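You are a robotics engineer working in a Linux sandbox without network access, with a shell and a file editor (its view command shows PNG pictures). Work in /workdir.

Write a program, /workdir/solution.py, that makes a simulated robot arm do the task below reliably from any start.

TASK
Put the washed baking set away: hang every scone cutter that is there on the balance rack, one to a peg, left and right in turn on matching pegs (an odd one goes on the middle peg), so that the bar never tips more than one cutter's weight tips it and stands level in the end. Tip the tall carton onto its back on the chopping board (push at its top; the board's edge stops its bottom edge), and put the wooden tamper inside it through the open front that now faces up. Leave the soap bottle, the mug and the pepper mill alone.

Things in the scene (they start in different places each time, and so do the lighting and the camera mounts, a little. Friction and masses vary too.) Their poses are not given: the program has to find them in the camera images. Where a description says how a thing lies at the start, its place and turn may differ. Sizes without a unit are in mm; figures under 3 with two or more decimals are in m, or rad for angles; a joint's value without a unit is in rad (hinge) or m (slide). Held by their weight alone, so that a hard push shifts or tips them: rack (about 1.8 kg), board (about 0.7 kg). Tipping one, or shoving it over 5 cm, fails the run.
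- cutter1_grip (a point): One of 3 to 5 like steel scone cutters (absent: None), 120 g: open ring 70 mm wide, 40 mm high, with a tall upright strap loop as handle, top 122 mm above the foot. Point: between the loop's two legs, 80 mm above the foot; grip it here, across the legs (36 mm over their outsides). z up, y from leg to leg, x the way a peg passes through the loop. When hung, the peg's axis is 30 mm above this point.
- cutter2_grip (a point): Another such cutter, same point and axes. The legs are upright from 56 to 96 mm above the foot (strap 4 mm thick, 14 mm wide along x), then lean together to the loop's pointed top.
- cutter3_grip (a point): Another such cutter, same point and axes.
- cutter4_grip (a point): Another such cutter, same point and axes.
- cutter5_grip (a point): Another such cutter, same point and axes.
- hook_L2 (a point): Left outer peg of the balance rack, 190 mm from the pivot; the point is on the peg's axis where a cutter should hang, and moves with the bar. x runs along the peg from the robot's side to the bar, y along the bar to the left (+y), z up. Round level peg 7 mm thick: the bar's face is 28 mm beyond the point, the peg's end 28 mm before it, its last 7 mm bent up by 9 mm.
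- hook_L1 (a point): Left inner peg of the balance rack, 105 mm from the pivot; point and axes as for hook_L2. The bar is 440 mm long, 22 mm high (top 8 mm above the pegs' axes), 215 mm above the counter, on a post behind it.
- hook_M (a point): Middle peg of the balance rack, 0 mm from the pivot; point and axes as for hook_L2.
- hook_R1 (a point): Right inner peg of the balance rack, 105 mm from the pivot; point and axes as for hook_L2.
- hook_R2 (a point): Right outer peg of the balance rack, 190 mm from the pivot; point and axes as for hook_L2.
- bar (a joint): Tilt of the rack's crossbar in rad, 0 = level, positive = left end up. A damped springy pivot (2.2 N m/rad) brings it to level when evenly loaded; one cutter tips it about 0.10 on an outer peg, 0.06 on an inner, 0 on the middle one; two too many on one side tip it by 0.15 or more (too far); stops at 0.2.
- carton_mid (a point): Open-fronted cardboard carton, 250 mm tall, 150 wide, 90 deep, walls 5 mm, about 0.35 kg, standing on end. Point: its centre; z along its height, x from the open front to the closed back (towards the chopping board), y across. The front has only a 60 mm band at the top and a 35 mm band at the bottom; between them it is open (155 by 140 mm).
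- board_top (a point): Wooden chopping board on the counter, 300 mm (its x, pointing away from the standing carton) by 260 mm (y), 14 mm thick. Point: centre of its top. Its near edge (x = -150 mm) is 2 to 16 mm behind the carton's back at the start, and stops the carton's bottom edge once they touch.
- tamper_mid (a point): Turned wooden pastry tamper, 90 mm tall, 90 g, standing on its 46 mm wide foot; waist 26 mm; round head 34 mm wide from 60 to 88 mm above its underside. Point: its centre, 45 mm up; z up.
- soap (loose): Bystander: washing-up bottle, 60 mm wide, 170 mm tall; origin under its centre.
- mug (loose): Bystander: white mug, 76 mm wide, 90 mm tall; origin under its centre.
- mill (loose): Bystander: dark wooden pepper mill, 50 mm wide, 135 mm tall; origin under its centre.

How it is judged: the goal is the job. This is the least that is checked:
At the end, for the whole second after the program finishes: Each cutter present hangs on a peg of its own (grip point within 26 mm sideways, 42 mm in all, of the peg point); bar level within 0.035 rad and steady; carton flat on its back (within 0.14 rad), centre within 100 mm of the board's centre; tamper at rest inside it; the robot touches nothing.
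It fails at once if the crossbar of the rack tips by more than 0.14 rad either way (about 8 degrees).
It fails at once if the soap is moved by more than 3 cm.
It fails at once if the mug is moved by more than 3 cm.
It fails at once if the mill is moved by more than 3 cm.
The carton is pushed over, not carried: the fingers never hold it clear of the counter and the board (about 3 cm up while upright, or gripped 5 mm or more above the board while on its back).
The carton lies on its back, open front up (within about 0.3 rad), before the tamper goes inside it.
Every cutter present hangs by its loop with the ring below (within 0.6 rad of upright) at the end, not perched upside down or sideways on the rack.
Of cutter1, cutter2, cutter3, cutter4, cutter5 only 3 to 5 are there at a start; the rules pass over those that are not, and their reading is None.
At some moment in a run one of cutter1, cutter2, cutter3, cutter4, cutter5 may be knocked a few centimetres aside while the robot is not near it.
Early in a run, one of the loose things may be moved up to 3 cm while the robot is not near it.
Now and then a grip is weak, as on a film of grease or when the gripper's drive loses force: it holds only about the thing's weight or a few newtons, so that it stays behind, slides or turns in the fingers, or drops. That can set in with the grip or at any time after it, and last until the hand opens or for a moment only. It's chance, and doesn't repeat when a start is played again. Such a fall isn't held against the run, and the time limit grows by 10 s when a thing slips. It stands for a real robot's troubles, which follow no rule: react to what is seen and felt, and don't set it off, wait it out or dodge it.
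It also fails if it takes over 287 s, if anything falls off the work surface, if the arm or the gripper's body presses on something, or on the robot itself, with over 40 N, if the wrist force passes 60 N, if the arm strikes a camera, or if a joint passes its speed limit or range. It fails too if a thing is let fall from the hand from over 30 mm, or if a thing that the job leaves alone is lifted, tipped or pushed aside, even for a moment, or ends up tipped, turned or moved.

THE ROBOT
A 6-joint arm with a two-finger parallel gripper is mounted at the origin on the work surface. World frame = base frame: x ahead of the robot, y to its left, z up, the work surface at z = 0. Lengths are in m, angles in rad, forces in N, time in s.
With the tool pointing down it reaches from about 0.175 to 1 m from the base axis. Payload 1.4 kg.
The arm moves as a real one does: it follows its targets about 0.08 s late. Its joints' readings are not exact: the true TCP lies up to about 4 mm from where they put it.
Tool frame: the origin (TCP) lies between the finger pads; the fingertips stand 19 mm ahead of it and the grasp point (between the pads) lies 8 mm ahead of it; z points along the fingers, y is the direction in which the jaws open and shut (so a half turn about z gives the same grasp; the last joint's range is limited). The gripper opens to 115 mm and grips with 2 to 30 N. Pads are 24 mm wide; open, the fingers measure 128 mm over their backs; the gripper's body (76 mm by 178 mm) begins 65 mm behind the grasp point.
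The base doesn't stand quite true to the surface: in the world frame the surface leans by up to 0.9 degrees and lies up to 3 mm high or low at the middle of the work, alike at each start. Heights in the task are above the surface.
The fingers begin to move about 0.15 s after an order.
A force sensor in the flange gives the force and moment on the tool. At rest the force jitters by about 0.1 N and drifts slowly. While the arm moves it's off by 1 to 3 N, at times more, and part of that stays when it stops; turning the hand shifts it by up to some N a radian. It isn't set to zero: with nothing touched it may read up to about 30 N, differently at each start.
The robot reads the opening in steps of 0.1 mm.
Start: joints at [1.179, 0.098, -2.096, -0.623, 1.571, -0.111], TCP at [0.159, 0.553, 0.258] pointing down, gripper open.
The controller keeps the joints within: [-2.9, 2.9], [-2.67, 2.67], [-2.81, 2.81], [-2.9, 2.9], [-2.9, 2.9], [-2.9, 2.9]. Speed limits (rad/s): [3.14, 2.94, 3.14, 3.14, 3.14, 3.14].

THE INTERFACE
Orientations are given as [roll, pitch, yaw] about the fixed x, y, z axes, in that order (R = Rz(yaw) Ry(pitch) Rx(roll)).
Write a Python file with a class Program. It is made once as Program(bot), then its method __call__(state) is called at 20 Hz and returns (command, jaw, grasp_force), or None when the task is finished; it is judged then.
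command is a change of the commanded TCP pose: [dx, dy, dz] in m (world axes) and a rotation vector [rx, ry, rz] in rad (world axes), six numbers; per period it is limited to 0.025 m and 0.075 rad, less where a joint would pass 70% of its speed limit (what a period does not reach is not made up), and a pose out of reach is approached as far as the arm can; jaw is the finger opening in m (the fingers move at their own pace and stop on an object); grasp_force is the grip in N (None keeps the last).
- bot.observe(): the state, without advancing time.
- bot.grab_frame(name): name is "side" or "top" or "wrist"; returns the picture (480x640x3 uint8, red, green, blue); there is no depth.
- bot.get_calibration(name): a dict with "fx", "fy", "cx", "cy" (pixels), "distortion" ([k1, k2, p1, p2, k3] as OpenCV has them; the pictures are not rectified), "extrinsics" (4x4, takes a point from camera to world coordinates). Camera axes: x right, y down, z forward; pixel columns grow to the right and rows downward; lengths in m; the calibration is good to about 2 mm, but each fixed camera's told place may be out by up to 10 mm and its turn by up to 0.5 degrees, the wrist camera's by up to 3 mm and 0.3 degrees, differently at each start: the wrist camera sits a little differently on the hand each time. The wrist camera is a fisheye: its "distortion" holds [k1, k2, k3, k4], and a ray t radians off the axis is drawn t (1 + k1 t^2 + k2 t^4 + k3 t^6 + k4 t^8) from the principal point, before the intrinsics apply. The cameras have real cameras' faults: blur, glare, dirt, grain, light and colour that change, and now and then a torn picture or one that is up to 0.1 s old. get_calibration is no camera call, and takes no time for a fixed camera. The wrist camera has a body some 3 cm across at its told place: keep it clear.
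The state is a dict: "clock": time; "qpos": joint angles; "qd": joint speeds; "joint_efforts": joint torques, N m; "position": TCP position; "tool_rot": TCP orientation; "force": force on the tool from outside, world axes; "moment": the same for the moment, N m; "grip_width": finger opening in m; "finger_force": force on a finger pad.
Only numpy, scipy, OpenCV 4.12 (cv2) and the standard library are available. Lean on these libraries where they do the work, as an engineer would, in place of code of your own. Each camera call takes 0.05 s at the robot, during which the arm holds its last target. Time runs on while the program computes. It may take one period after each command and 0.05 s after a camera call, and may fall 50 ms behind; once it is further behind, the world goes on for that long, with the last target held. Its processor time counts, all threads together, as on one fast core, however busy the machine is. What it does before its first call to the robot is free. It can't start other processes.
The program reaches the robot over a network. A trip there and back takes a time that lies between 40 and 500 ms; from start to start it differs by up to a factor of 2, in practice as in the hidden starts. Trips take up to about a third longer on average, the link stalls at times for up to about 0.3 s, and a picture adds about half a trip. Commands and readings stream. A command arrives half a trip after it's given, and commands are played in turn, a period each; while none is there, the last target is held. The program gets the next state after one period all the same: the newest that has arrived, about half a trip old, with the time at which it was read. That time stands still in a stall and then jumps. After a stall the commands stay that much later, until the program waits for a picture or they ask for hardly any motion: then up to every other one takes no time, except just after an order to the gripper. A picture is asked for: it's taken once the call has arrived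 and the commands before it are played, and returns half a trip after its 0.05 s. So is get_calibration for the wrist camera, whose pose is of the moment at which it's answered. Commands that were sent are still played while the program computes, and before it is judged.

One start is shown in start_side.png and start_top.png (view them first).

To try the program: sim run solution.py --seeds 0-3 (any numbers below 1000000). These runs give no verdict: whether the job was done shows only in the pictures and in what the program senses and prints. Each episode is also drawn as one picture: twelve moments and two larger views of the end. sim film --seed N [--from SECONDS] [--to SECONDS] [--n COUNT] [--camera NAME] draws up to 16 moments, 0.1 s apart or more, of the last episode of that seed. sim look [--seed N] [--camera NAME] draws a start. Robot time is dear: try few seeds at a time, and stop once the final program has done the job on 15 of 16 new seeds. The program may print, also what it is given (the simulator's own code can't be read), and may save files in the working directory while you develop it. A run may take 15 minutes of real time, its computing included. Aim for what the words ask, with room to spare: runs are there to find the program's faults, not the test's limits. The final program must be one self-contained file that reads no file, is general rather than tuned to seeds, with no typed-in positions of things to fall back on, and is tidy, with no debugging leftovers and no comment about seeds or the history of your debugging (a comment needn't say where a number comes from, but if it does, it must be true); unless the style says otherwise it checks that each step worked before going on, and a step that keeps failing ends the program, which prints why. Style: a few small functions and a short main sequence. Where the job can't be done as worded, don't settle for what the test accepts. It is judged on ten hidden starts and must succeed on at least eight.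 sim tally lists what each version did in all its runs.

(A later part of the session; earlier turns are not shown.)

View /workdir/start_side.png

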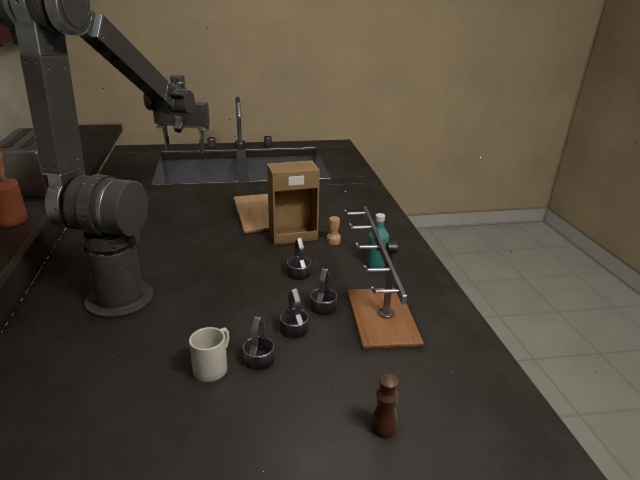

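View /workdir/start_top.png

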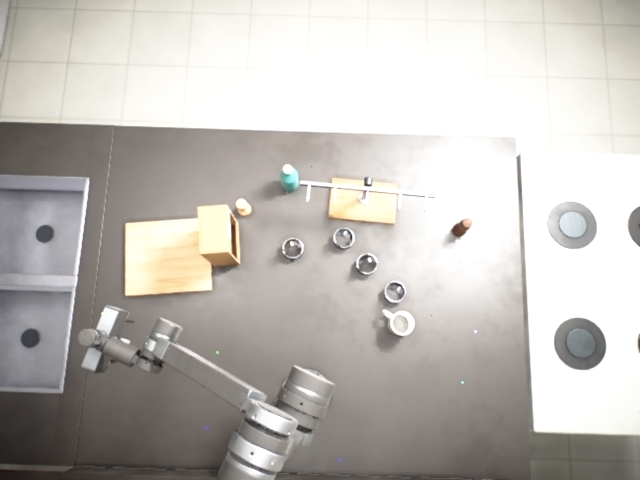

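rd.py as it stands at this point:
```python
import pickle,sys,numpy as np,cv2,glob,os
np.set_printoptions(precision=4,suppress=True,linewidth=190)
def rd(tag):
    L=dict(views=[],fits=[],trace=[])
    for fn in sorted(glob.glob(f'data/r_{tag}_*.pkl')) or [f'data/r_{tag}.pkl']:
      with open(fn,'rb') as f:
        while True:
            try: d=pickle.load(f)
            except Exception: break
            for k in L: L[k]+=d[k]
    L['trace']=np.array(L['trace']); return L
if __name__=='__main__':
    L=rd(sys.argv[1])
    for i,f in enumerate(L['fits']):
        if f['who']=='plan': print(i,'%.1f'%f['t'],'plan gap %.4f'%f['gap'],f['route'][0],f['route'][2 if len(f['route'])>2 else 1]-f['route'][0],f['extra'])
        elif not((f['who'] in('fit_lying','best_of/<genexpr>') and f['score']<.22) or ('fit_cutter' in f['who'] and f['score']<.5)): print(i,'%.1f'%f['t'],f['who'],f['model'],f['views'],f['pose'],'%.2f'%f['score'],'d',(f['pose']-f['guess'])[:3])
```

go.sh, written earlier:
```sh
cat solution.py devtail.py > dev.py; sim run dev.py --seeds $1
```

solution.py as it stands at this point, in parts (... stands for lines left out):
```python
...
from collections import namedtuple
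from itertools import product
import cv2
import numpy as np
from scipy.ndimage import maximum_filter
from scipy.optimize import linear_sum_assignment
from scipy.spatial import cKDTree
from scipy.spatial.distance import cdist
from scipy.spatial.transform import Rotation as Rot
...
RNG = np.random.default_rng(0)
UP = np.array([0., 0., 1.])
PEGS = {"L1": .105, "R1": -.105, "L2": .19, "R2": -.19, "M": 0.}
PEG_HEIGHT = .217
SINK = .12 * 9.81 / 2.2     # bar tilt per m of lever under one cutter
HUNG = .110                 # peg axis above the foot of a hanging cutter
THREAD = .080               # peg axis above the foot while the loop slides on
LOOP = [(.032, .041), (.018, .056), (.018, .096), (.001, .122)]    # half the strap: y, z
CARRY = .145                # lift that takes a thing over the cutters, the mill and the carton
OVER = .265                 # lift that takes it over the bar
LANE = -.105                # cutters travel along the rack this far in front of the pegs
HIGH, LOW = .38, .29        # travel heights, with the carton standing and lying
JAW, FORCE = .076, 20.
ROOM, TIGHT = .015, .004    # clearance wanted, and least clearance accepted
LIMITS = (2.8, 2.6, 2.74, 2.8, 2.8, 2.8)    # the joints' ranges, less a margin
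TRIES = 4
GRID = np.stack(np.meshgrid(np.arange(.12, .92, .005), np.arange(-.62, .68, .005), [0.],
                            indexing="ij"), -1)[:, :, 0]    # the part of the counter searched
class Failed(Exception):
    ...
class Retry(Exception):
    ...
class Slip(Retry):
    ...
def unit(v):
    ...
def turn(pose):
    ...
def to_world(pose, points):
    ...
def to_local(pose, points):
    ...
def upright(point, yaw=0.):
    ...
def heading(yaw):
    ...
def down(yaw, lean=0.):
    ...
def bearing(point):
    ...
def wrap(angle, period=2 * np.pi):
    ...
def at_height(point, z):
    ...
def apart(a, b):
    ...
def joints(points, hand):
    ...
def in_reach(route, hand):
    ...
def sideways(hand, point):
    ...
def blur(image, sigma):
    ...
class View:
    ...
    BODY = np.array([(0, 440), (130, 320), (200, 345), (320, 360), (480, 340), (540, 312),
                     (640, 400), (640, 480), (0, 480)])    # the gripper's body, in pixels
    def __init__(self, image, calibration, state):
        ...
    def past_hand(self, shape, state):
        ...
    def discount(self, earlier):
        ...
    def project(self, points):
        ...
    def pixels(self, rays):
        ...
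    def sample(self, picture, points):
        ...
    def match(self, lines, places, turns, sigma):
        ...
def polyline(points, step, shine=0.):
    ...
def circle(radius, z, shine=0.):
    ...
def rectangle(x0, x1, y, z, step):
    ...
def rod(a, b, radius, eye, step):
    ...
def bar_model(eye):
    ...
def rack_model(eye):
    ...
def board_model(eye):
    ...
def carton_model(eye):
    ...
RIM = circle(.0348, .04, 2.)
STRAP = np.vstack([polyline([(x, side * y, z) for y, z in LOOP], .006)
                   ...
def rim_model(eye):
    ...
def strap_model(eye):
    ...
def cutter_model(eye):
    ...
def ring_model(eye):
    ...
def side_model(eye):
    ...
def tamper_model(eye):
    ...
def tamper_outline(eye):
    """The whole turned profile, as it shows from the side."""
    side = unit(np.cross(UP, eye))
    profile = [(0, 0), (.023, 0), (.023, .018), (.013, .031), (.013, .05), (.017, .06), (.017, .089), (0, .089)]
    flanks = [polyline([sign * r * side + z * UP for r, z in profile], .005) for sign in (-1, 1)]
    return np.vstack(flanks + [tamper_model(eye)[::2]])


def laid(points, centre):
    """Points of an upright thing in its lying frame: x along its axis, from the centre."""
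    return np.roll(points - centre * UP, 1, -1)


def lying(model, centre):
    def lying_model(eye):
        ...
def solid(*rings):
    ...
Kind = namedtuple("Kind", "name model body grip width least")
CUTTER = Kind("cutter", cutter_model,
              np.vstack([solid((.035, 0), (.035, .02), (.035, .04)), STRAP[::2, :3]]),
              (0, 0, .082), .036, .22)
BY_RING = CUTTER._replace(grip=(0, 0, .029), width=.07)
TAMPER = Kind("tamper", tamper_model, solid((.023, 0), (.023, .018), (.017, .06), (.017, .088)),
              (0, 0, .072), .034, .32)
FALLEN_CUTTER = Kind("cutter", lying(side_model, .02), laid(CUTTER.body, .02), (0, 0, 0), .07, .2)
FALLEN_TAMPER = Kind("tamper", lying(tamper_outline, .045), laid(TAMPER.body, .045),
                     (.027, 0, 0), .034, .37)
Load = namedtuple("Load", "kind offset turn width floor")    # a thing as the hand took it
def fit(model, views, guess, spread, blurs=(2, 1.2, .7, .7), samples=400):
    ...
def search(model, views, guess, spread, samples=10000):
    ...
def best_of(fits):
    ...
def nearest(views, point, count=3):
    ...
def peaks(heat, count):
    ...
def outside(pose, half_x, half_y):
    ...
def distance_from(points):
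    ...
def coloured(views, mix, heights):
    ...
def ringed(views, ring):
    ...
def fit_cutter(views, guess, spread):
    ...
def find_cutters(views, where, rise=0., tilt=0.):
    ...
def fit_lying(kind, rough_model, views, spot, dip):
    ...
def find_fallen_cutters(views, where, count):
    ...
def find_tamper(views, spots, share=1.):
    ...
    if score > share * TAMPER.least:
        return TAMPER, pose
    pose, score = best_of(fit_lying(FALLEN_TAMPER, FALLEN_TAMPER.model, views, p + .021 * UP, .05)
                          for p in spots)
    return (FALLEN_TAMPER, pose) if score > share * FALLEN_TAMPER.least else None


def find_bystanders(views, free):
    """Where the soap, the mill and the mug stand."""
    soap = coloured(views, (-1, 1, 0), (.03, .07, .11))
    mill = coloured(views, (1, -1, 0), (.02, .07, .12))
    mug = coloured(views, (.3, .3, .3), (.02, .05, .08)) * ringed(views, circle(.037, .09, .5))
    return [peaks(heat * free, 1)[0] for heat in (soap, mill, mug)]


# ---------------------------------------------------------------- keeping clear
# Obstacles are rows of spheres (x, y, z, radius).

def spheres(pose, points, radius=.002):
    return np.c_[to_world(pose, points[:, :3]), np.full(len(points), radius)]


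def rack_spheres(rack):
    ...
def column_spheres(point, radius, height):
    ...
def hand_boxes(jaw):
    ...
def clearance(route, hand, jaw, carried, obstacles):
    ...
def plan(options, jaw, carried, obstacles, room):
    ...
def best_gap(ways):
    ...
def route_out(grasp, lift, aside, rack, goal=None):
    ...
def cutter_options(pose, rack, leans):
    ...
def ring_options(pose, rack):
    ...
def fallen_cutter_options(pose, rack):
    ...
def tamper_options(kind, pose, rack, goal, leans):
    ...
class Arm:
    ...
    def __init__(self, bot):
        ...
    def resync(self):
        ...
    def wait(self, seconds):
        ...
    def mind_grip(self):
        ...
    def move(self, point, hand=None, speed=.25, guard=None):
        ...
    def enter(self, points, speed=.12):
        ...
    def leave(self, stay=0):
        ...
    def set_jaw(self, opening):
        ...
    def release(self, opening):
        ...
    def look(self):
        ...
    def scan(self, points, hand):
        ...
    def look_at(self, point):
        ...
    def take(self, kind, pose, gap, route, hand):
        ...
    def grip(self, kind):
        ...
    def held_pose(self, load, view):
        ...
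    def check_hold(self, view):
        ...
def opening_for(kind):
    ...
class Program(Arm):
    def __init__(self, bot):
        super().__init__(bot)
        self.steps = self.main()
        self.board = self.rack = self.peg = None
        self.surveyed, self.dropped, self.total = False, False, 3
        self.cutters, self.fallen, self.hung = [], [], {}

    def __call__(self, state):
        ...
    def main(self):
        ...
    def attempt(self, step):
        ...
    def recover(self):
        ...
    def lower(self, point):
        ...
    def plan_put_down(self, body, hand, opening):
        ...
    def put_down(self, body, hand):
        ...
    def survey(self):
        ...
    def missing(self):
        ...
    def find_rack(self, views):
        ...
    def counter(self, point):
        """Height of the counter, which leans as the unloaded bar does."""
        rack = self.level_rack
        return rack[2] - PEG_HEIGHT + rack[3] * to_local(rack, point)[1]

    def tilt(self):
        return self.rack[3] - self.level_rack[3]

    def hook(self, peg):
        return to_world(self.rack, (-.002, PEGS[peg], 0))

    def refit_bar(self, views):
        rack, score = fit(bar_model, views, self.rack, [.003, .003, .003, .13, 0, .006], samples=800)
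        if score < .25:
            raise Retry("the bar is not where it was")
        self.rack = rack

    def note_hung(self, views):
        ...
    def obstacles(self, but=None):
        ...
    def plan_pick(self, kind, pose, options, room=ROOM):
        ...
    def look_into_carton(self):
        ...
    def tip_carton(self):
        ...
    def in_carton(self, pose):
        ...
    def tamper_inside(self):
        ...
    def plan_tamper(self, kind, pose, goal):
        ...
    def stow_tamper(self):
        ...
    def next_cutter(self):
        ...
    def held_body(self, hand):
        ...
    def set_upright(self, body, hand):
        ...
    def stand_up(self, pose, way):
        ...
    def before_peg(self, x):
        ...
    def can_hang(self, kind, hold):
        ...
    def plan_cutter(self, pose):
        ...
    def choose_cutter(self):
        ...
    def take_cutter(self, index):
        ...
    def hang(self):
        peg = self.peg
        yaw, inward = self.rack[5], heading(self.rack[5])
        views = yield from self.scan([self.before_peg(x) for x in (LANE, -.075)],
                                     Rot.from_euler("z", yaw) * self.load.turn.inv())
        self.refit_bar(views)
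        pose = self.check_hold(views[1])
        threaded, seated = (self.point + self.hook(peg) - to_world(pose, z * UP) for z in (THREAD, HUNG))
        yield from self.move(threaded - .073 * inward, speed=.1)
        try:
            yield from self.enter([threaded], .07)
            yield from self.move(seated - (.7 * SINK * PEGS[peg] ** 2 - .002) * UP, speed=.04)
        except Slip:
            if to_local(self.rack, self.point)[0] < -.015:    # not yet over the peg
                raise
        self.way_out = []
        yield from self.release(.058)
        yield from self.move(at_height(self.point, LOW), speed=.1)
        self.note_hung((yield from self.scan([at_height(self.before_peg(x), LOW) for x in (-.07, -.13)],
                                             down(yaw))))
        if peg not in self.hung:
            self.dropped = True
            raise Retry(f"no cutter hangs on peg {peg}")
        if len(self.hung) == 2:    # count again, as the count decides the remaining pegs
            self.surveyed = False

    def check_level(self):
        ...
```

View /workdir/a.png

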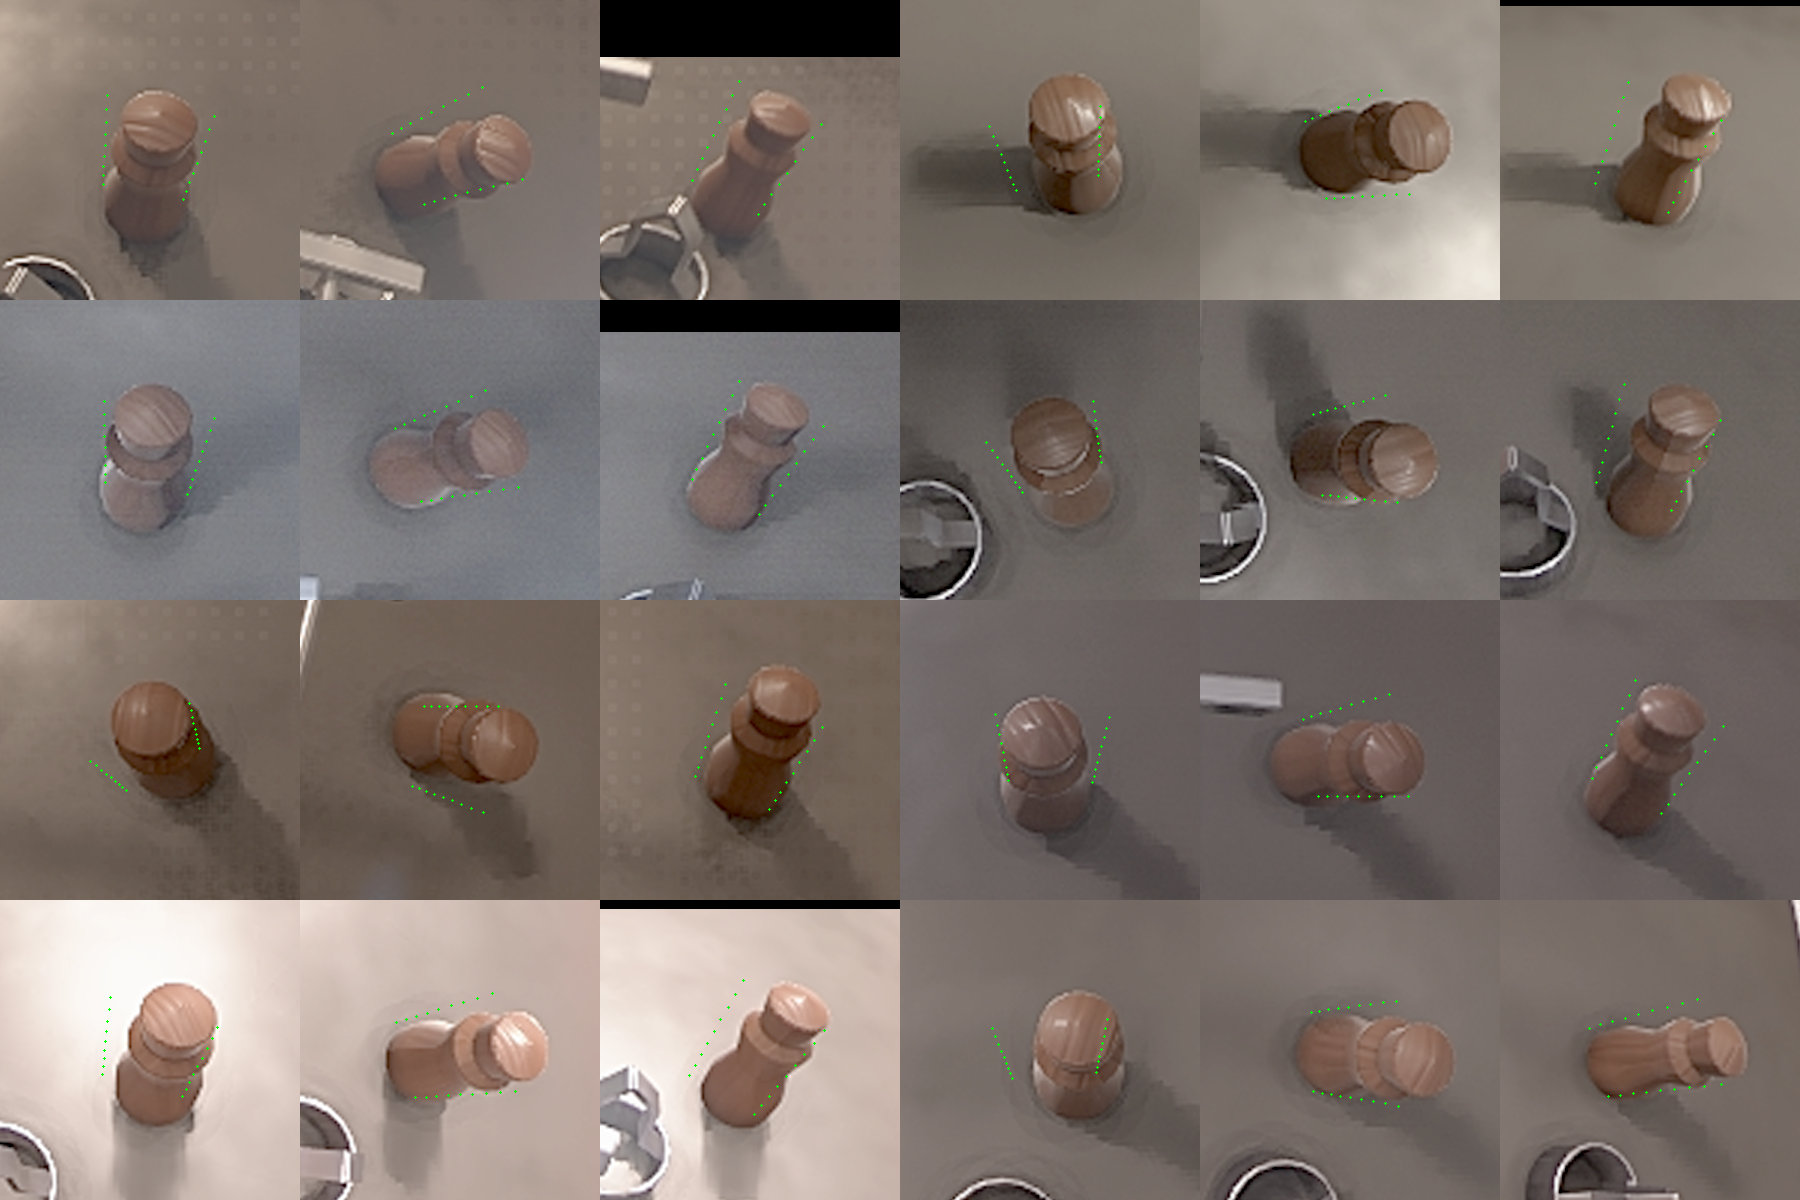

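```bash
cd /workdir && cat > t23.py <<'E'
from solution import *
import pickle,time
np.set_printoptions(precision=3,suppress=True,linewidth=190)
D=pickle.load(open('data/sv0.pkl','rb'))+pickle.load(open('data/sv1.pkl','rb'))
S=[]
for tag,V,free,b in D:
    W=[View(d['im'],d['cal'],d['st']) for d in V]
    H=coloured(W,(1,-1,0),(.02,.07,.12))*free
    if tag==14290035: b[1]=peaks(H*(GRID[...,1]<-.3),1)[0][:2]
    p=upright(np.r_[b[1],0]);N=nearest(W,p)
    q,s=fit(lambda e:circle(.0168,.131),N,p,[.02,.02,.008,0,0,0]);S.append((N,q,W,H));print(tag,q[:3],s,(q-p)[:2])
rs=np.arange(.012,.028,.001);zs=np.arange(0,.14,.004)
M=np.array([[np.mean([v.match(circle(r,z),q[None,:3],np.eye(3)[None],.7)[0] for N,q,_,_ in S for v in N]) for r in rs] for z in zs])
print(rs);[print('%.3f'%z,(m*100).round().astype(int)) for z,m in zip(zs,M)]
E
python3 t23.py
```

```text
14290035 [ 0.637 -0.514 -0.003] 0.48353133 [-0.008  0.001]
16270126 [ 0.593 -0.471  0.001] 0.5742224 [ 0.003 -0.011]
15290396 [ 0.617 -0.502 -0.002] 0.46191344 [-0.003  0.003]
15570015 [ 0.559 -0.45   0.   ] 0.4346813 [-0.006 -0.005]
15490018 [ 0.536 -0.45   0.001] 0.5435298 [ 0.006 -0.005]
12500324 [ 0.577 -0.48  -0.   ] 0.470354 [-0.008  0.005]
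14540173 [ 0.602 -0.526  0.002] 0.568096 [-0.003 -0.006]
14870184 [ 0.553 -0.487  0.002] 0.479534 [-0.002 -0.012]
15860315 [ 0.592 -0.534  0.003] 0.33347479 [0.002 0.011]
16040303 [ 0.594 -0.5   -0.002] 0.43479362 [-0.001 -0.01 ]
12800264 [ 0.576 -0.511 -0.   ] 0.4362136 [-0.009  0.009]
14070112 [ 0.586 -0.505  0.001] 0.57243854 [ 0.006 -0.01 ]
[0.012 0.013 0.014 0.015 0.016 0.017 0.018 0.019 0.02  0.021 0.022 0.023 0.024 0.025 0.026 0.027]
0.000 [ 2  3  3  4  5  7  9 12 15 18 20 22 23 23 22 22]
0.004 [ 2  2  3  3  4  5  7  9 12 16 19 22 24 25 25 24]
0.008 [ 1  1  2  2  3  4  6  7 10 13 16 20 23 25 26 26]
0.012 [ 0  1  1  1  2  3  4  6  8 11 14 18 21 23 25 26]
0.016 [-1  0  0  0  1  2  3  5  7 10 13 16 19 21 23 24]
0.020 [-1 -1 -1 -1  0  1  2  4  6  9 12 15 17 19 21 23]
0.024 [-1 -2 -2 -2 -1  0  1  3  5  7 10 13 15 18 20 21]
0.028 [-1 -2 -2 -2 -1  0  1  2  4  6  8 11 14 16 18 19]
0.032 [-2 -2 -2 -2 -1  0  0  1  3  4  6  9 12 15 17 17]
0.036 [-1 -1 -1 -1 -1  0  0  1  2  3  5  7 10 13 15 15]
0.040 [-1 -1 -1 -1 -1  0  1  1  2  2  3  6  8 11 12 11]
0.044 [0 0 0 0 0 1 1 1 1 1 3 5 7 8 8 8]
0.048 [0 0 0 1 1 1 1 0 0 1 2 3 4 5 5 4]
0.052 [1 1 2 2 2 1 0 0 0 0 0 1 2 2 2 2]
0.056 [ 2  3  3  3  2  1  0 -1 -1 -2 -1 -1 -1  0  0  0]
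0.060 [ 2  3  3  3  3  2  1  0 -2 -2 -3 -3 -2 -2 -1 -1]
0.064 [ 2  2  3  3  4  3  2  0 -2 -3 -4 -4 -3 -3 -2 -2]
0.068 [ 0  1  2  4  5  5  4  2 -1 -2 -3 -4 -3 -3 -2 -2]
0.072 [ 0  0  2  4  5  6  6  4  2  0 -2 -2 -2 -2 -1 -1]
0.076 [ 1  1  2  3  5  6  7  7  6  3  1  0  0  0  0 -1]
0.080 [ 4  4  3  3  4  6  8  9 10  8  6  5  3  2  1  0]
0.084 [ 4  5  5  5  6  7  9 11 13 14 13 10  7  4  2  0]
0.088 [ 3  4  5  6  7  9 11 15 17 19 19 16 11  6  2 -1]
0.092 [ 4  4  3  4  5  8 12 17 22 25 24 20 14  7  3  0]
0.096 [ 7  7  6  5  5  6  9 15 22 26 26 22 16  9  5  2]
0.100 [10 11 11 10  8  7  7 10 16 21 23 21 17 12  8  5]
0.104 [ 8 10 13 14 13 11  9 10 12 15 17 17 16 13 10  8]
0.108 [ 6  7  9 12 14 14 13 13 13 14 14 14 14 12 11  9]
0.112 [ 6  6  7  9 11 13 14 15 15 16 16 15 14 13 11  9]
0.116 [10  9  9 10 12 14 15 16 16 17 17 17 15 14 12  9]
0.120 [16 17 16 15 15 16 18 20 20 19 18 16 14 12 10  8]
0.124 [17 21 24 25 25 26 27 27 25 21 17 13 10  8  7  5]
0.128 [ 8 15 23 32 39 42 41 35 27 19 13  8  5  3  2  1]
0.132 [ 3  9 18 31 42 48 45 37 26 16 10  6  3  1  0  0]
0.136 [ 7 12 18 24 29 32 31 27 21 15 10  7  5  3  2  1]
```

```bash
cd /workdir && python3 - <<'E'
s=open('solution.py').read()
def rep(a,b):
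    global s
    assert s.count(a)==1,(s.count(a),a)
    s=s.replace(a,b)
def between(a,b,new):
    global s
    i=s.index(a);j=s.index(b,i)
    s=s[:i]+new+s[j:]
rep('''def laid(points''','''def mill_model(eye):
    """The cap, and the near sides of the collar and the foot."""
    lower = np.vstack([circle(.0215, .095), circle(.025, .005)])
    return np.vstack([circle(.017, .131), lower[lower[:, :2] @ eye[:2] > 0]])


def laid(points''')
between('def find_bystanders','# ---------------------------------------------------------------- keeping','''def find_bystanders(views, free):
    """Where the soap, the mill and the mug stand."""
    soap = coloured(views, (-1, 1, 0), (.03, .07, .11))
    mug = coloured(views, (.3, .3, .3), (.02, .05, .08)) * ringed(views, circle(.037, .09, .5))
    brown = peaks(coloured(views, (1, -1, 0), (.02, .07, .12)) * free, 5)
    mill, _ = best_of(fit(mill_model, nearest(views, p), upright(p), [.02, .02, .005, 0, 0, 0])
                      for p in brown)
    return [peaks(soap * free, 1)[0], mill[:3], peaks(mug * free, 1)[0]]


''')
open('solution.py','w').write(s)
E
cat > t23.py <<'E'
from solution import *
import pickle,time
np.set_printoptions(precision=3,suppress=True,linewidth=190)
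D=pickle.load(open('data/sv0.pkl','rb'))+pickle.load(open('data/sv1.pkl','rb'))
for tag,V,free,b in D:
    W=[View(d['im'],d['cal'],d['st']) for d in V]
    t=time.process_time()
    F=[fit(mill_model, nearest(W, p), upright(p), [.02, .02, .005, 0, 0, 0]) for p in peaks(coloured(W, (1, -1, 0), (.02, .07, .12)) * free, 5)]
    print(tag,best_of(F)[0][:3],np.array([f[1] for f in F]),time.process_time()-t)
E
python3 t23.py
```

View /workdir/pics/film_33_909.png

View /workdir/pics/film_33_918.png

```text
14290035 [ 0.636 -0.514 -0.003] [0.251 0.402 0.139 0.08  0.104] 0.20039032300000015
16270126 [ 0.593 -0.471  0.001] [0.494 0.151 0.224 0.077 0.101] 0.1838861599999999
15290396 [ 0.617 -0.503 -0.002] [0.427 0.095 0.272 0.1   0.102] 0.18271339999999991
15570015 [ 0.559 -0.451 -0.   ] [0.416 0.233 0.115 0.065 0.109] 0.17164790400000007
15490018 [ 0.536 -0.45   0.001] [0.457 0.226 0.183 0.114 0.19 ] 0.17814401199999974
12500324 [ 0.577 -0.48  -0.002] [0.419 0.25  0.08  0.058 0.088] 0.16965710400000011
14540173 [ 0.603 -0.527  0.001] [0.539 0.15  0.145 0.148 0.164] 0.17933170099999973
14870184 [ 0.553 -0.487  0.001] [0.415 0.203 0.105 0.067 0.088] 0.191097756
15860315 [ 0.592 -0.534  0.003] [0.288 0.047 0.159 0.124 0.105] 0.1850772489999999
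16040303 [ 0.594 -0.5   -0.002] [0.412 0.077 0.105 0.049 0.223] 0.18352363900000013
12800264 [ 0.576 -0.512 -0.001] [0.425 0.082 0.163 0.071 0.127] 0.18718709799999989
14070112 [ 0.586 -0.505  0.001] [0.487 0.153 0.073 0.083 0.094] 0.1803865010000001
```

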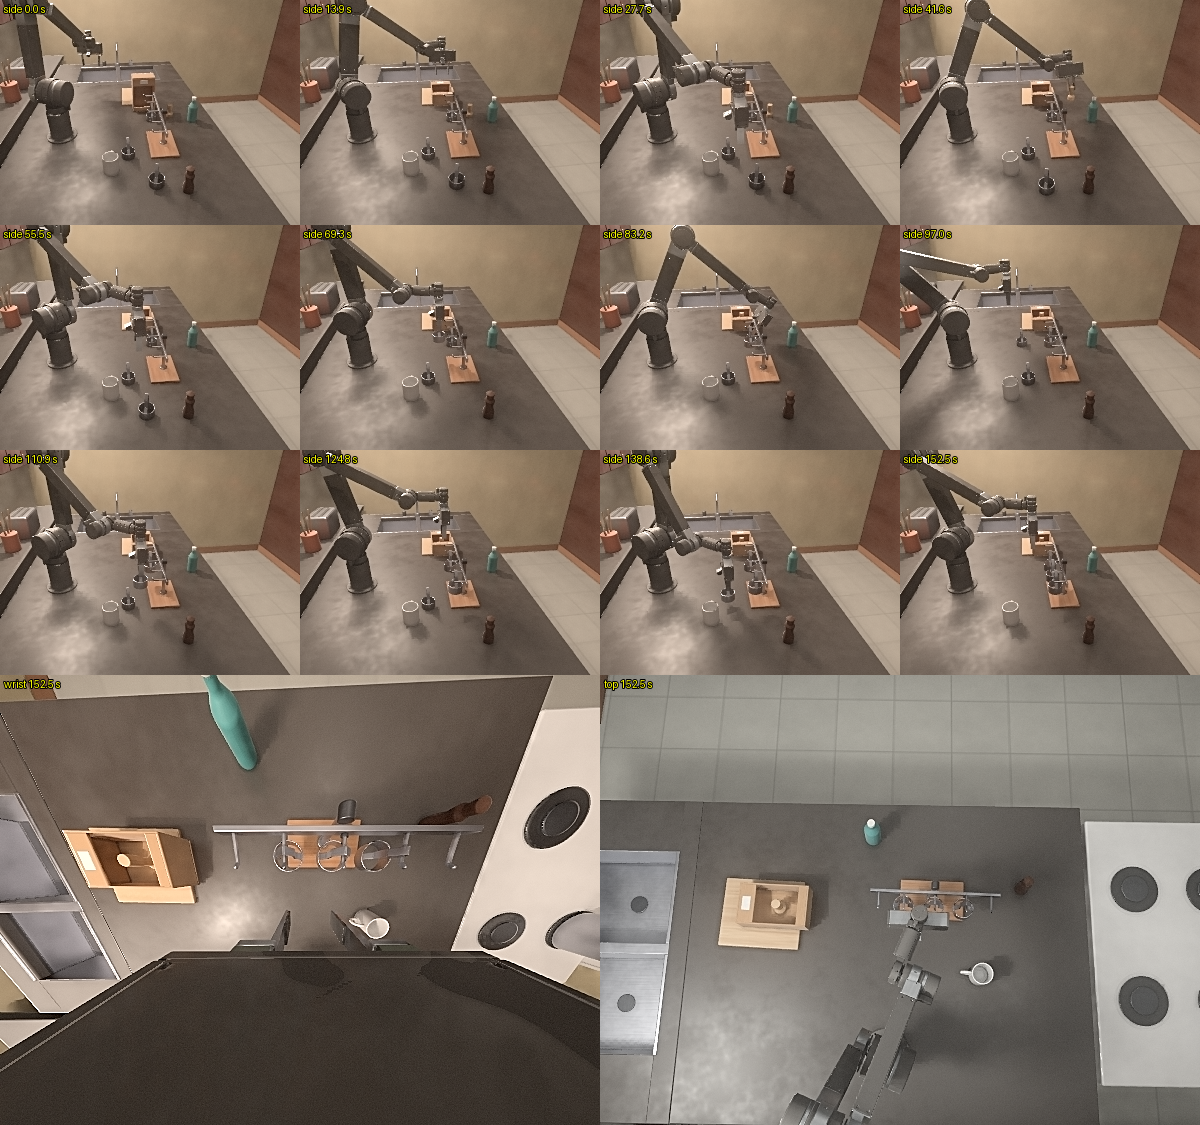

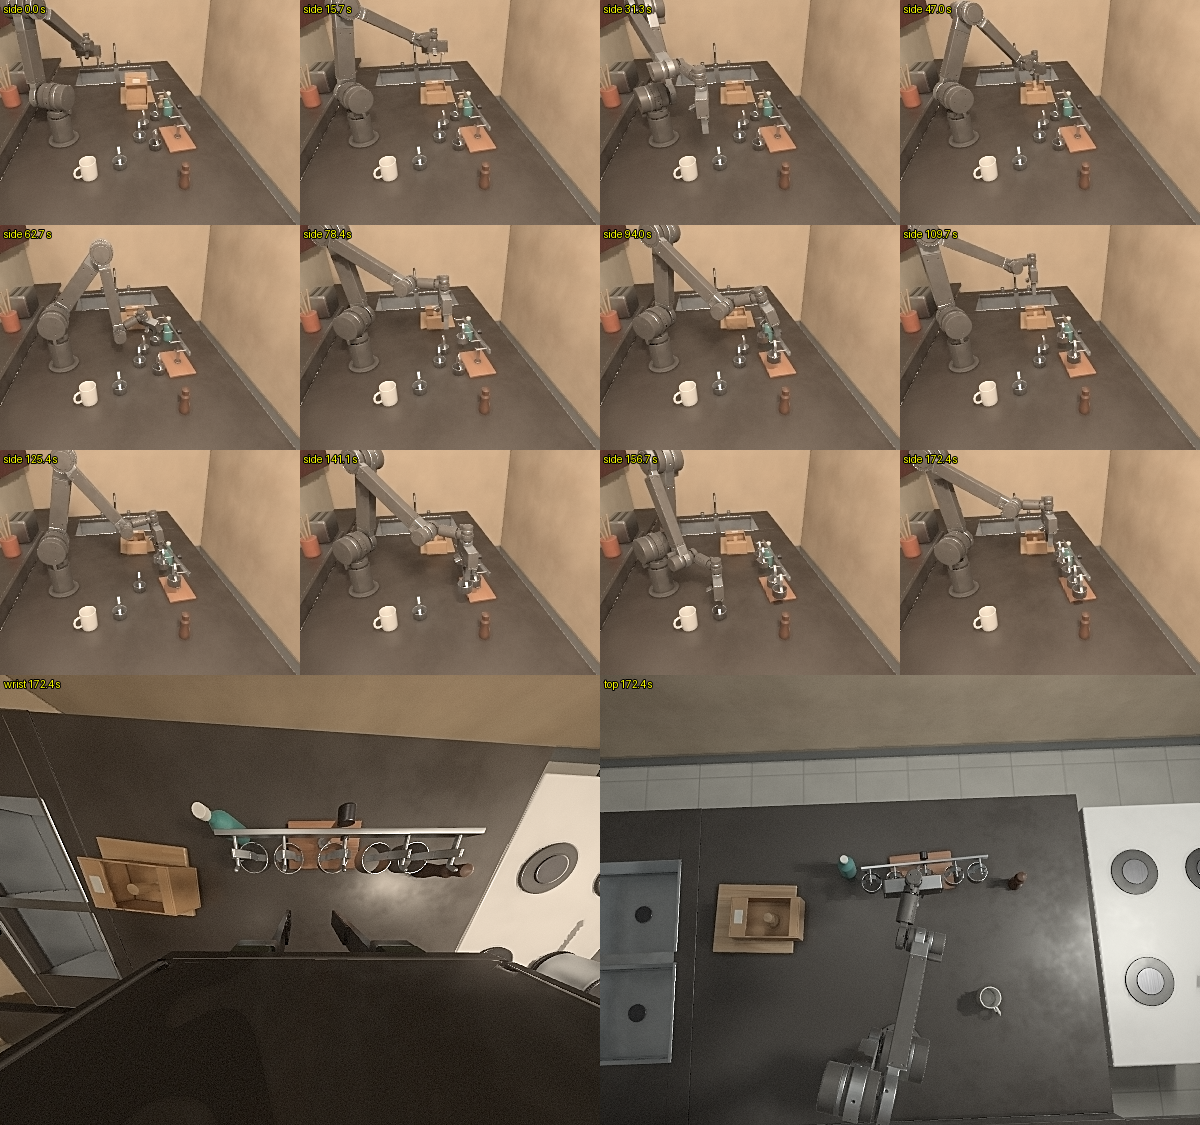

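```bash
cd /workdir && python3 - <<'E'
s=open('solution.py').read()
def rep(a,b):
    global s
    assert s.count(a)==1,(s.count(a),a)
    s=s.replace(a,b)
rep('''    def hook(self, peg):
        return to_world(self.rack, (-.002, PEGS[peg], 0))
''','''    def hook(self, peg):
        """Where on a peg to hang: at its middle, unless a bystander is close by."""
        places = to_world(self.rack, [(x, PEGS[peg], 0) for x in (-.002, -.011, .012)])
        return max(places, key=lambda p: min([.075] + [apart(p, b) for b in self.bystanders]))
''')
rep('''        self.cutters, self.fallen, self.hung = [], [], {}''','''        self.cutters, self.fallen, self.bystanders, self.hung = [], [], [], {}''')
rep('''[0] < -.015:    # not yet''','''[0] < -.018:    # not yet''')
open('solution.py','w').write(s)
E
time bash go.sh 919,922
```

```text
seed 919: ran (202.57 s, 8.27 s of it while the program computed)
  peaks (forces smoothed over 0.04 s; joint_speed as a share of its limit): {'wrist_N': 3.0, 'joint_speed': 0.41}
  printed:
    tag 14290035
    Done: carton tipped, tamper inside, cutters on L1 R1 L2 R2 M
seed 922: ran (149.78 s, 6.44 s of it while the program computed)
  peaks (forces smoothed over 0.04 s; joint_speed as a share of its limit): {'wrist_N': 2.41, 'joint_speed': 0.4}
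  printed:
    tag 15340258
    Done: carton tipped, tamper inside, cutters on L1 R1 L2 R2
seed 919 drawn, picture: /workdir/pics/film_35_919.png
seed 922 drawn, picture: /workdir/pics/film_35_922.png
2 run

real	2m48.876s
user	0m0.035s
sys	0m0.011s
```

View /workdir/pics/film_35_919.png

View /workdir/pics/film_35_922.png

```bash
cd /workdir && for t in 14290035 15340258; do python3 rd.py $t | grep -E "plan|find_rack |^[0-9]+ [0-9.]+ byst|take|note_hung"; done; sim tally | tail -5
```

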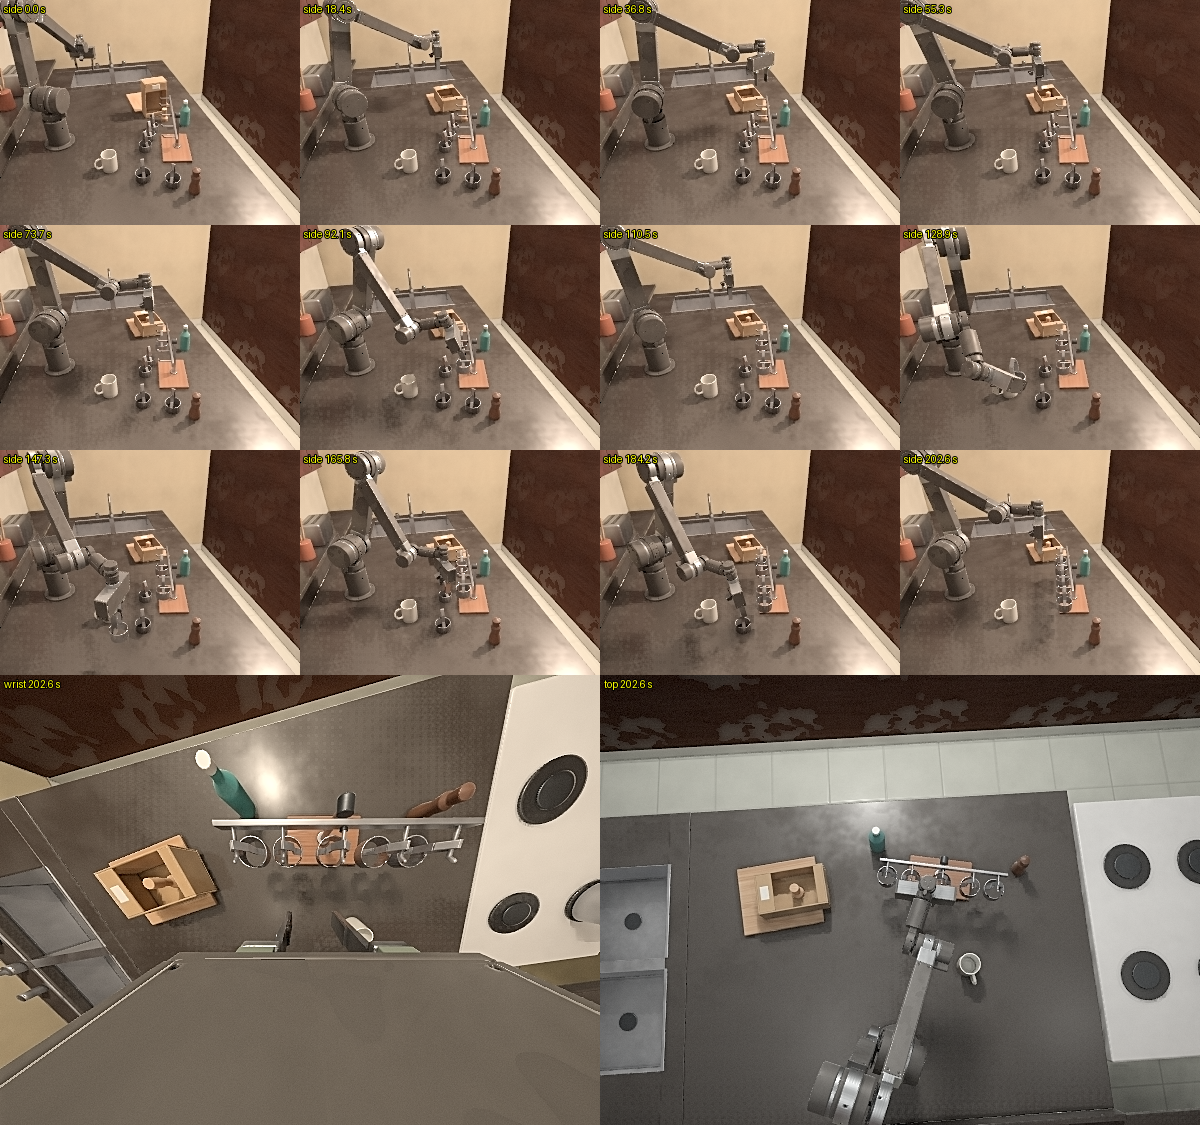

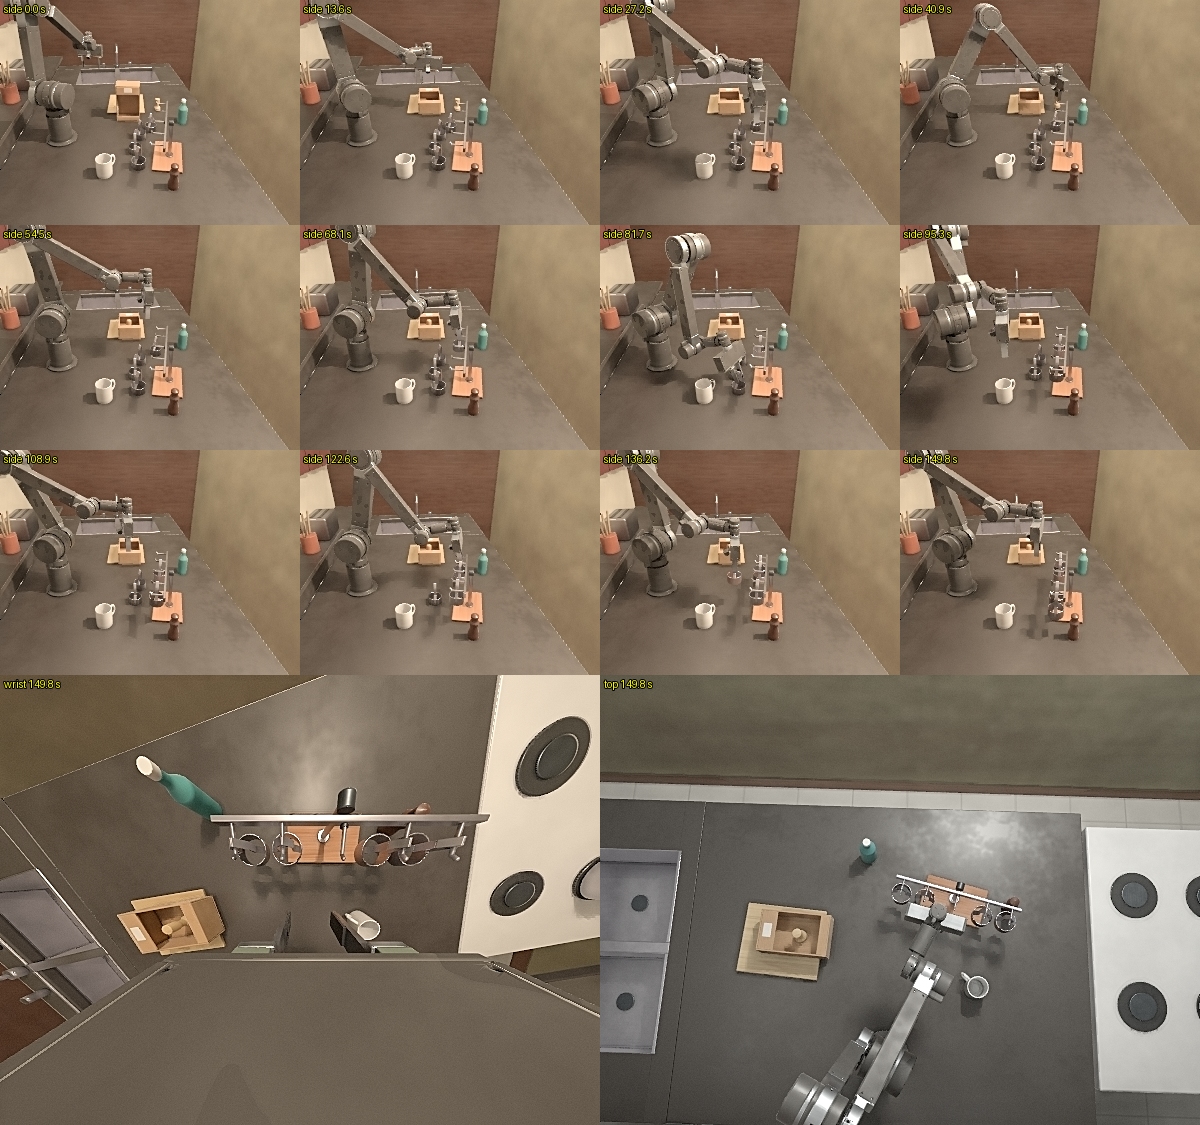

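```text
8 31.4 find_rack bar_model [9, 8, 7, 11] [ 0.5694 -0.1983  0.2165 -0.0091  0.     -0.1918] 0.54 d [-0.0002  0.      0.0004]
9 31.4 note_hung/refit_bar bar_model [9, 8, 7, 11] [ 0.5694 -0.1982  0.2167 -0.009   0.     -0.1916] 0.54 d [-0.      0.      0.0002]
15 31.4 bystanders  [] [ 0.78    0.015   0.6362 -0.5143  0.28   -0.285 ] 0.00 d [0.78   0.015  0.6362]
34 31.4 plan gap 0.0300 [0.6555 0.0968 0.0677] [0.   0.   0.05] [ 3.1416  0.     -1.0534]
35 39.5 take tamper_model [12] [ 0.6549  0.0964 -0.0026  0.      0.      0.    ] 0.77 d [-0.0006 -0.0005  0.0017]
46 53.6 plan gap 0.0099 [0.5565 0.0025 0.0768] [-0.036   0.0174  0.01  ] [ 3.1416 -0.4     0.2508]
54 57.0 plan gap 0.0096 [0.5562 0.0022 0.0766] [-0.036   0.0174  0.01  ] [ 3.1416 -0.4     0.2508]
55 61.0 take cutter_model [19] [ 0.5557  0.0021 -0.0044  0.      0.      0.2508] 0.65 d [-0.0005 -0.0001  0.001 ]
61 75.6 note_hung/refit_bar bar_model [23, 24] [ 0.5696 -0.1965  0.2159 -0.0721  0.     -0.1954] 0.59 d [ 0.0001  0.0014 -0.0006]
62 75.6 note_hung rim_model [23, 24] [ 0.5885 -0.0946  0.0972  0.      0.     -0.1954] 1.36 d [ 0.0006 -0.0012 -0.0012]
63 75.6 plan gap 0.0150 [ 0.5181 -0.0816  0.0796] [-0.0392 -0.0079  0.028 ] [ 3.1416 -0.4     0.198 ]
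71 78.2 plan gap 0.0139 [ 0.5179 -0.0817  0.081 ] [-0.0392 -0.0079  0.028 ] [ 3.1416 -0.4     0.198 ]
72 81.9 take cutter_model [27] [ 0.5175 -0.0821 -0.0013  0.      0.      0.198 ] 0.71 d [-0.0005 -0.0004 -0.0003]
78 96.5 note_hung/refit_bar bar_model [31, 32] [ 0.5689 -0.198   0.2161 -0.0004  0.     -0.1877] 0.55 d [ 0.0011  0.0008 -0.0015]
79 96.5 note_hung rim_model [31, 32] [ 0.5467 -0.2998  0.106   0.      0.     -0.1877] 1.28 d [-0.0006  0.0009 -0.0001]
80 108.1 note_hung/refit_bar bar_model [35, 36, 37, 33] [ 0.5688 -0.1982  0.2173 -0.0099  0.     -0.1907] 0.50 d [-0.0001 -0.0003  0.0012]
86 108.1 bystanders  [] [ 0.78    0.015   0.636  -0.5142  0.28   -0.285 ] 0.00 d [0.78  0.015 0.636]
94 108.1 plan gap -0.0026 [ 0.5546 -0.451   0.0839] [ 0.0129 -0.0378  0.05  ] [ 3.1416  0.3    -0.5412]
95 108.1 plan gap 0.0047 [ 0.5546 -0.451   0.0839] [ 0.0129 -0.0378  0.028 ] [ 3.1416  0.6    -0.5412]
96 108.1 plan gap 0.0123 [ 0.5546 -0.451   0.0309] [-0.0479 -0.051   0.02  ] [ 3.1416 -0.8     0.8172]
104 114.8 plan gap -0.0024 [ 0.5545 -0.4509  0.0818] [ 0.0348 -0.0197  0.05  ] [ 3.1416  0.3    -0.5148]
105 114.8 plan gap 0.0053 [ 0.5545 -0.4509  0.0818] [ 0.0139 -0.0375  0.028 ] [ 3.1416  0.6    -0.5148]
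106 114.8 plan gap 0.0122 [ 0.5545 -0.4509  0.0288] [-0.0479 -0.0511  0.04  ] [ 3.1416 -0.8     0.8173]
107 120.2 take cutter_model [42] [ 0.5548 -0.4493 -0.0007  0.      0.     -0.5148] 0.73 d [ 0.0003  0.0016 -0.0005]
110 126.8 plan gap 0.0150 [ 0.315 -0.54   0.038] [0.0919 0.0573 0.252 ] [-3.1416 -0.8     0.8173]
111 126.8 plan gap 0.0150 [ 0.315 -0.54   0.038] [0.0919 0.0573 0.252 ] [ 3.1416 -0.8     0.7004]
120 140.0 plan gap 0.0150 [ 0.3139 -0.537   0.0834] [0.   0.   0.05] [ 3.1416  0.     -0.5148]
121 143.5 take cutter_model [48] [ 0.314  -0.5363  0.0025  0.      0.     -0.5148] 0.60 d [0.0001 0.0007 0.0011]
127 159.0 note_hung/refit_bar bar_model [52, 53] [ 0.5695 -0.1966  0.2156 -0.1051  0.     -0.1927] 0.56 d [ 0.0001  0.0014 -0.0001]
128 159.0 note_hung rim_model [52, 53] [ 0.6045 -0.0115  0.084   0.      0.     -0.1927] 1.58 d [ 0.0008 -0.0007 -0.0017]
129 159.0 plan gap 0.0150 [ 0.4761 -0.175   0.0785] [0.   0.   0.05] [3.1416 0.     0.198 ]
137 161.9 plan gap 0.0150 [ 0.4784 -0.1751  0.0794] [0.   0.   0.05] [3.1416 0.     0.2508]
138 165.0 take cutter_model [56] [ 0.4773 -0.1748 -0.0009  0.      0.      0.2508] 0.52 d [-0.0011  0.0002  0.0017]
144 179.1 note_hung/refit_bar bar_model [60, 61] [ 0.5692 -0.1978  0.2155 -0.004   0.     -0.1887] 0.47 d [ 0.0007  0.0007 -0.001 ]
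145 179.1 note_hung rim_model [60, 61] [ 0.5313 -0.3845  0.1063  0.      0.     -0.1887] 1.46 d [-0.0003 -0.0004  0.    ]
146 179.1 plan gap 0.0150 [ 0.4288 -0.3914  0.0825] [0.   0.   0.05] [ 3.1416 -0.2     0.0132]
154 181.6 plan gap 0.0150 [ 0.4273 -0.3917  0.0814] [0.   0.   0.05] [ 3.1416 -0.2     0.0396]
155 184.8 take cutter_model [64] [ 0.4271 -0.391   0.0007  0.      0.      0.0396] 0.64 d [-0.0002  0.0008  0.0013]
161 198.6 note_hung/refit_bar bar_model [68, 69] [ 0.5692 -0.1975  0.2165 -0.0103  0.     -0.1938] 0.51 d [ 0.      0.0004 -0.0007]
162 198.6 note_hung rim_model [68, 69] [ 0.5682 -0.1988  0.1083  0.      0.     -0.1938] 1.08 d [ 0.001  -0.0018  0.0019]
8 30.3 find_rack bar_model [9, 8, 7, 11] [ 0.5249 -0.2279  0.2177 -0.0028  0.     -0.2438] 0.52 d [-0.0004 -0.0001  0.0001]
9 30.3 note_hung/refit_bar bar_model [9, 8, 7, 11] [ 0.5249 -0.2279  0.2177 -0.0028  0.     -0.2438] 0.52 d [0. 0. 0.]
15 30.3 bystanders  [] [ 0.75    0.1     0.5545 -0.4493  0.25   -0.32  ] 0.00 d [0.75   0.1    0.5545]
34 30.3 plan gap 0.0300 [0.6184 0.2877 0.0681] [0.   0.   0.05] [3.1416 0.     0.4355]
35 39.0 take tamper_model [12] [ 0.6153  0.2863 -0.0021  0.      0.      0.    ] 0.55 d [-0.0031 -0.0015  0.0018]
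46 51.5 plan gap 0.0150 [0.5637 0.0443 0.0783] [0.   0.   0.05] [ 3.1416 -0.2    -0.594 ]
54 54.8 plan gap 0.0150 [0.5631 0.044  0.0791] [-0.0337  0.0215  0.05  ] [ 3.1416 -0.2    -0.5676]
55 58.4 take cutter_model [19] [ 0.5626  0.0439 -0.003   0.      0.     -0.5676] 0.54 d [-0.0005 -0.0001 -0.0001]
61 73.4 note_hung/refit_bar bar_model [23, 24] [ 0.5261 -0.2266  0.2166 -0.0749  0.     -0.2508] 0.53 d [-0.     -0.0002 -0.0005]
62 73.4 note_hung rim_model [23, 24] [ 0.5509 -0.1264  0.1001  0.      0.     -0.2508] 1.18 d [ 0.0007 -0.0017  0.0014]
63 73.4 plan gap 0.0150 [ 0.4179 -0.292   0.0799] [0.   0.   0.05] [ 3.1416 -0.4    -0.6204]
71 76.3 plan gap 0.0150 [ 0.4167 -0.2921  0.0832] [0.   0.   0.05] [ 3.1416 -0.4    -0.6732]
72 80.2 take cutter_model [27] [ 0.417  -0.2928  0.0013  0.      0.     -0.6732] 0.56 d [ 0.0003 -0.0007  0.0001]
78 93.8 note_hung/refit_bar bar_model [31, 32] [ 0.5246 -0.2271  0.2169 -0.0053  0.     -0.2421] 0.51 d [ 0.001  -0.0013 -0.001 ]
79 93.8 note_hung rim_model [31, 32] [ 0.497  -0.3283  0.1078  0.      0.     -0.2421] 1.00 d [-0.0005  0.0002  0.0003]
80 104.9 note_hung/refit_bar bar_model [35, 36, 37, 33] [ 0.5247 -0.2276  0.2185 -0.0079  0.     -0.2451] 0.48 d [ 0.0001 -0.0006  0.0016]
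86 104.9 bystanders  [] [ 0.75    0.105   0.5545 -0.4494  0.25   -0.325 ] 0.00 d [0.75   0.105  0.5545]
94 104.9 plan gap 0.0150 [ 0.4536 -0.0437  0.078 ] [0.   0.   0.05] [ 3.1416 -0.2    -0.462 ]
102 109.5 plan gap 0.0150 [ 0.4539 -0.0433  0.0792] [0.   0.   0.05] [ 3.1416 -0.2    -0.462 ]
103 113.0 take cutter_model [42] [ 0.4534 -0.0438 -0.0015  0.      0.     -0.462 ] 0.52 d [-0.0005 -0.0006  0.0013]
109 126.2 note_hung/refit_bar bar_model [46, 47] [ 0.526  -0.2254  0.2185 -0.1053  0.     -0.2459] 0.49 d [ 0.0007 -0.0014 -0.0013]
110 126.2 note_hung rim_model [46, 47] [ 0.5694 -0.0436  0.0847  0.      0.     -0.2459] 1.32 d [-0.0006 -0.002  -0.0039]
111 126.2 plan gap 0.0150 [ 0.4118 -0.1758  0.0804] [0.   0.   0.05] [ 3.1416  0.     -0.066 ]
119 128.9 plan gap 0.0150 [ 0.4111 -0.1765  0.0814] [0.   0.   0.05] [ 3.1416  0.     -0.066 ]
120 132.1 take cutter_model [50] [ 0.4101 -0.1765  0.0006  0.      0.     -0.066 ] 0.44 d [-0.001  -0.      0.0012]
126 145.6 note_hung/refit_bar bar_model [54, 55] [ 0.5237 -0.2268  0.2175 -0.0122  0.     -0.2403] 0.45 d [-0.0002  0.0004  0.0003]
127 145.6 note_hung rim_model [54, 55] [ 0.4776 -0.4113  0.1096  0.      0.     -0.2403] 1.18 d [ 0.0011 -0.0004 -0.0002]
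version 16, drop.py: 1 runs, on seeds 12; peak wrist force 2 N, highest fall 51 mm, largest shift of a thing to be left alone 0 mm
version 17, dev.py: 4 runs, on seeds 20-23; peak wrist force 3 N, highest fall 37 mm, largest shift of a thing to be left alone 0 mm
version 18, dev.py: 5 runs, on seeds 22-23,909,918-919; peak wrist force 2 N, highest fall 3 mm, largest shift of a thing to be left alone 0 mm
version 19, dev.py: 2 runs, on seeds 919,922; peak wrist force 3 N, highest fall 3 mm, largest shift of a thing to be left alone 0 mm
The program as it stands hasn't run.
```

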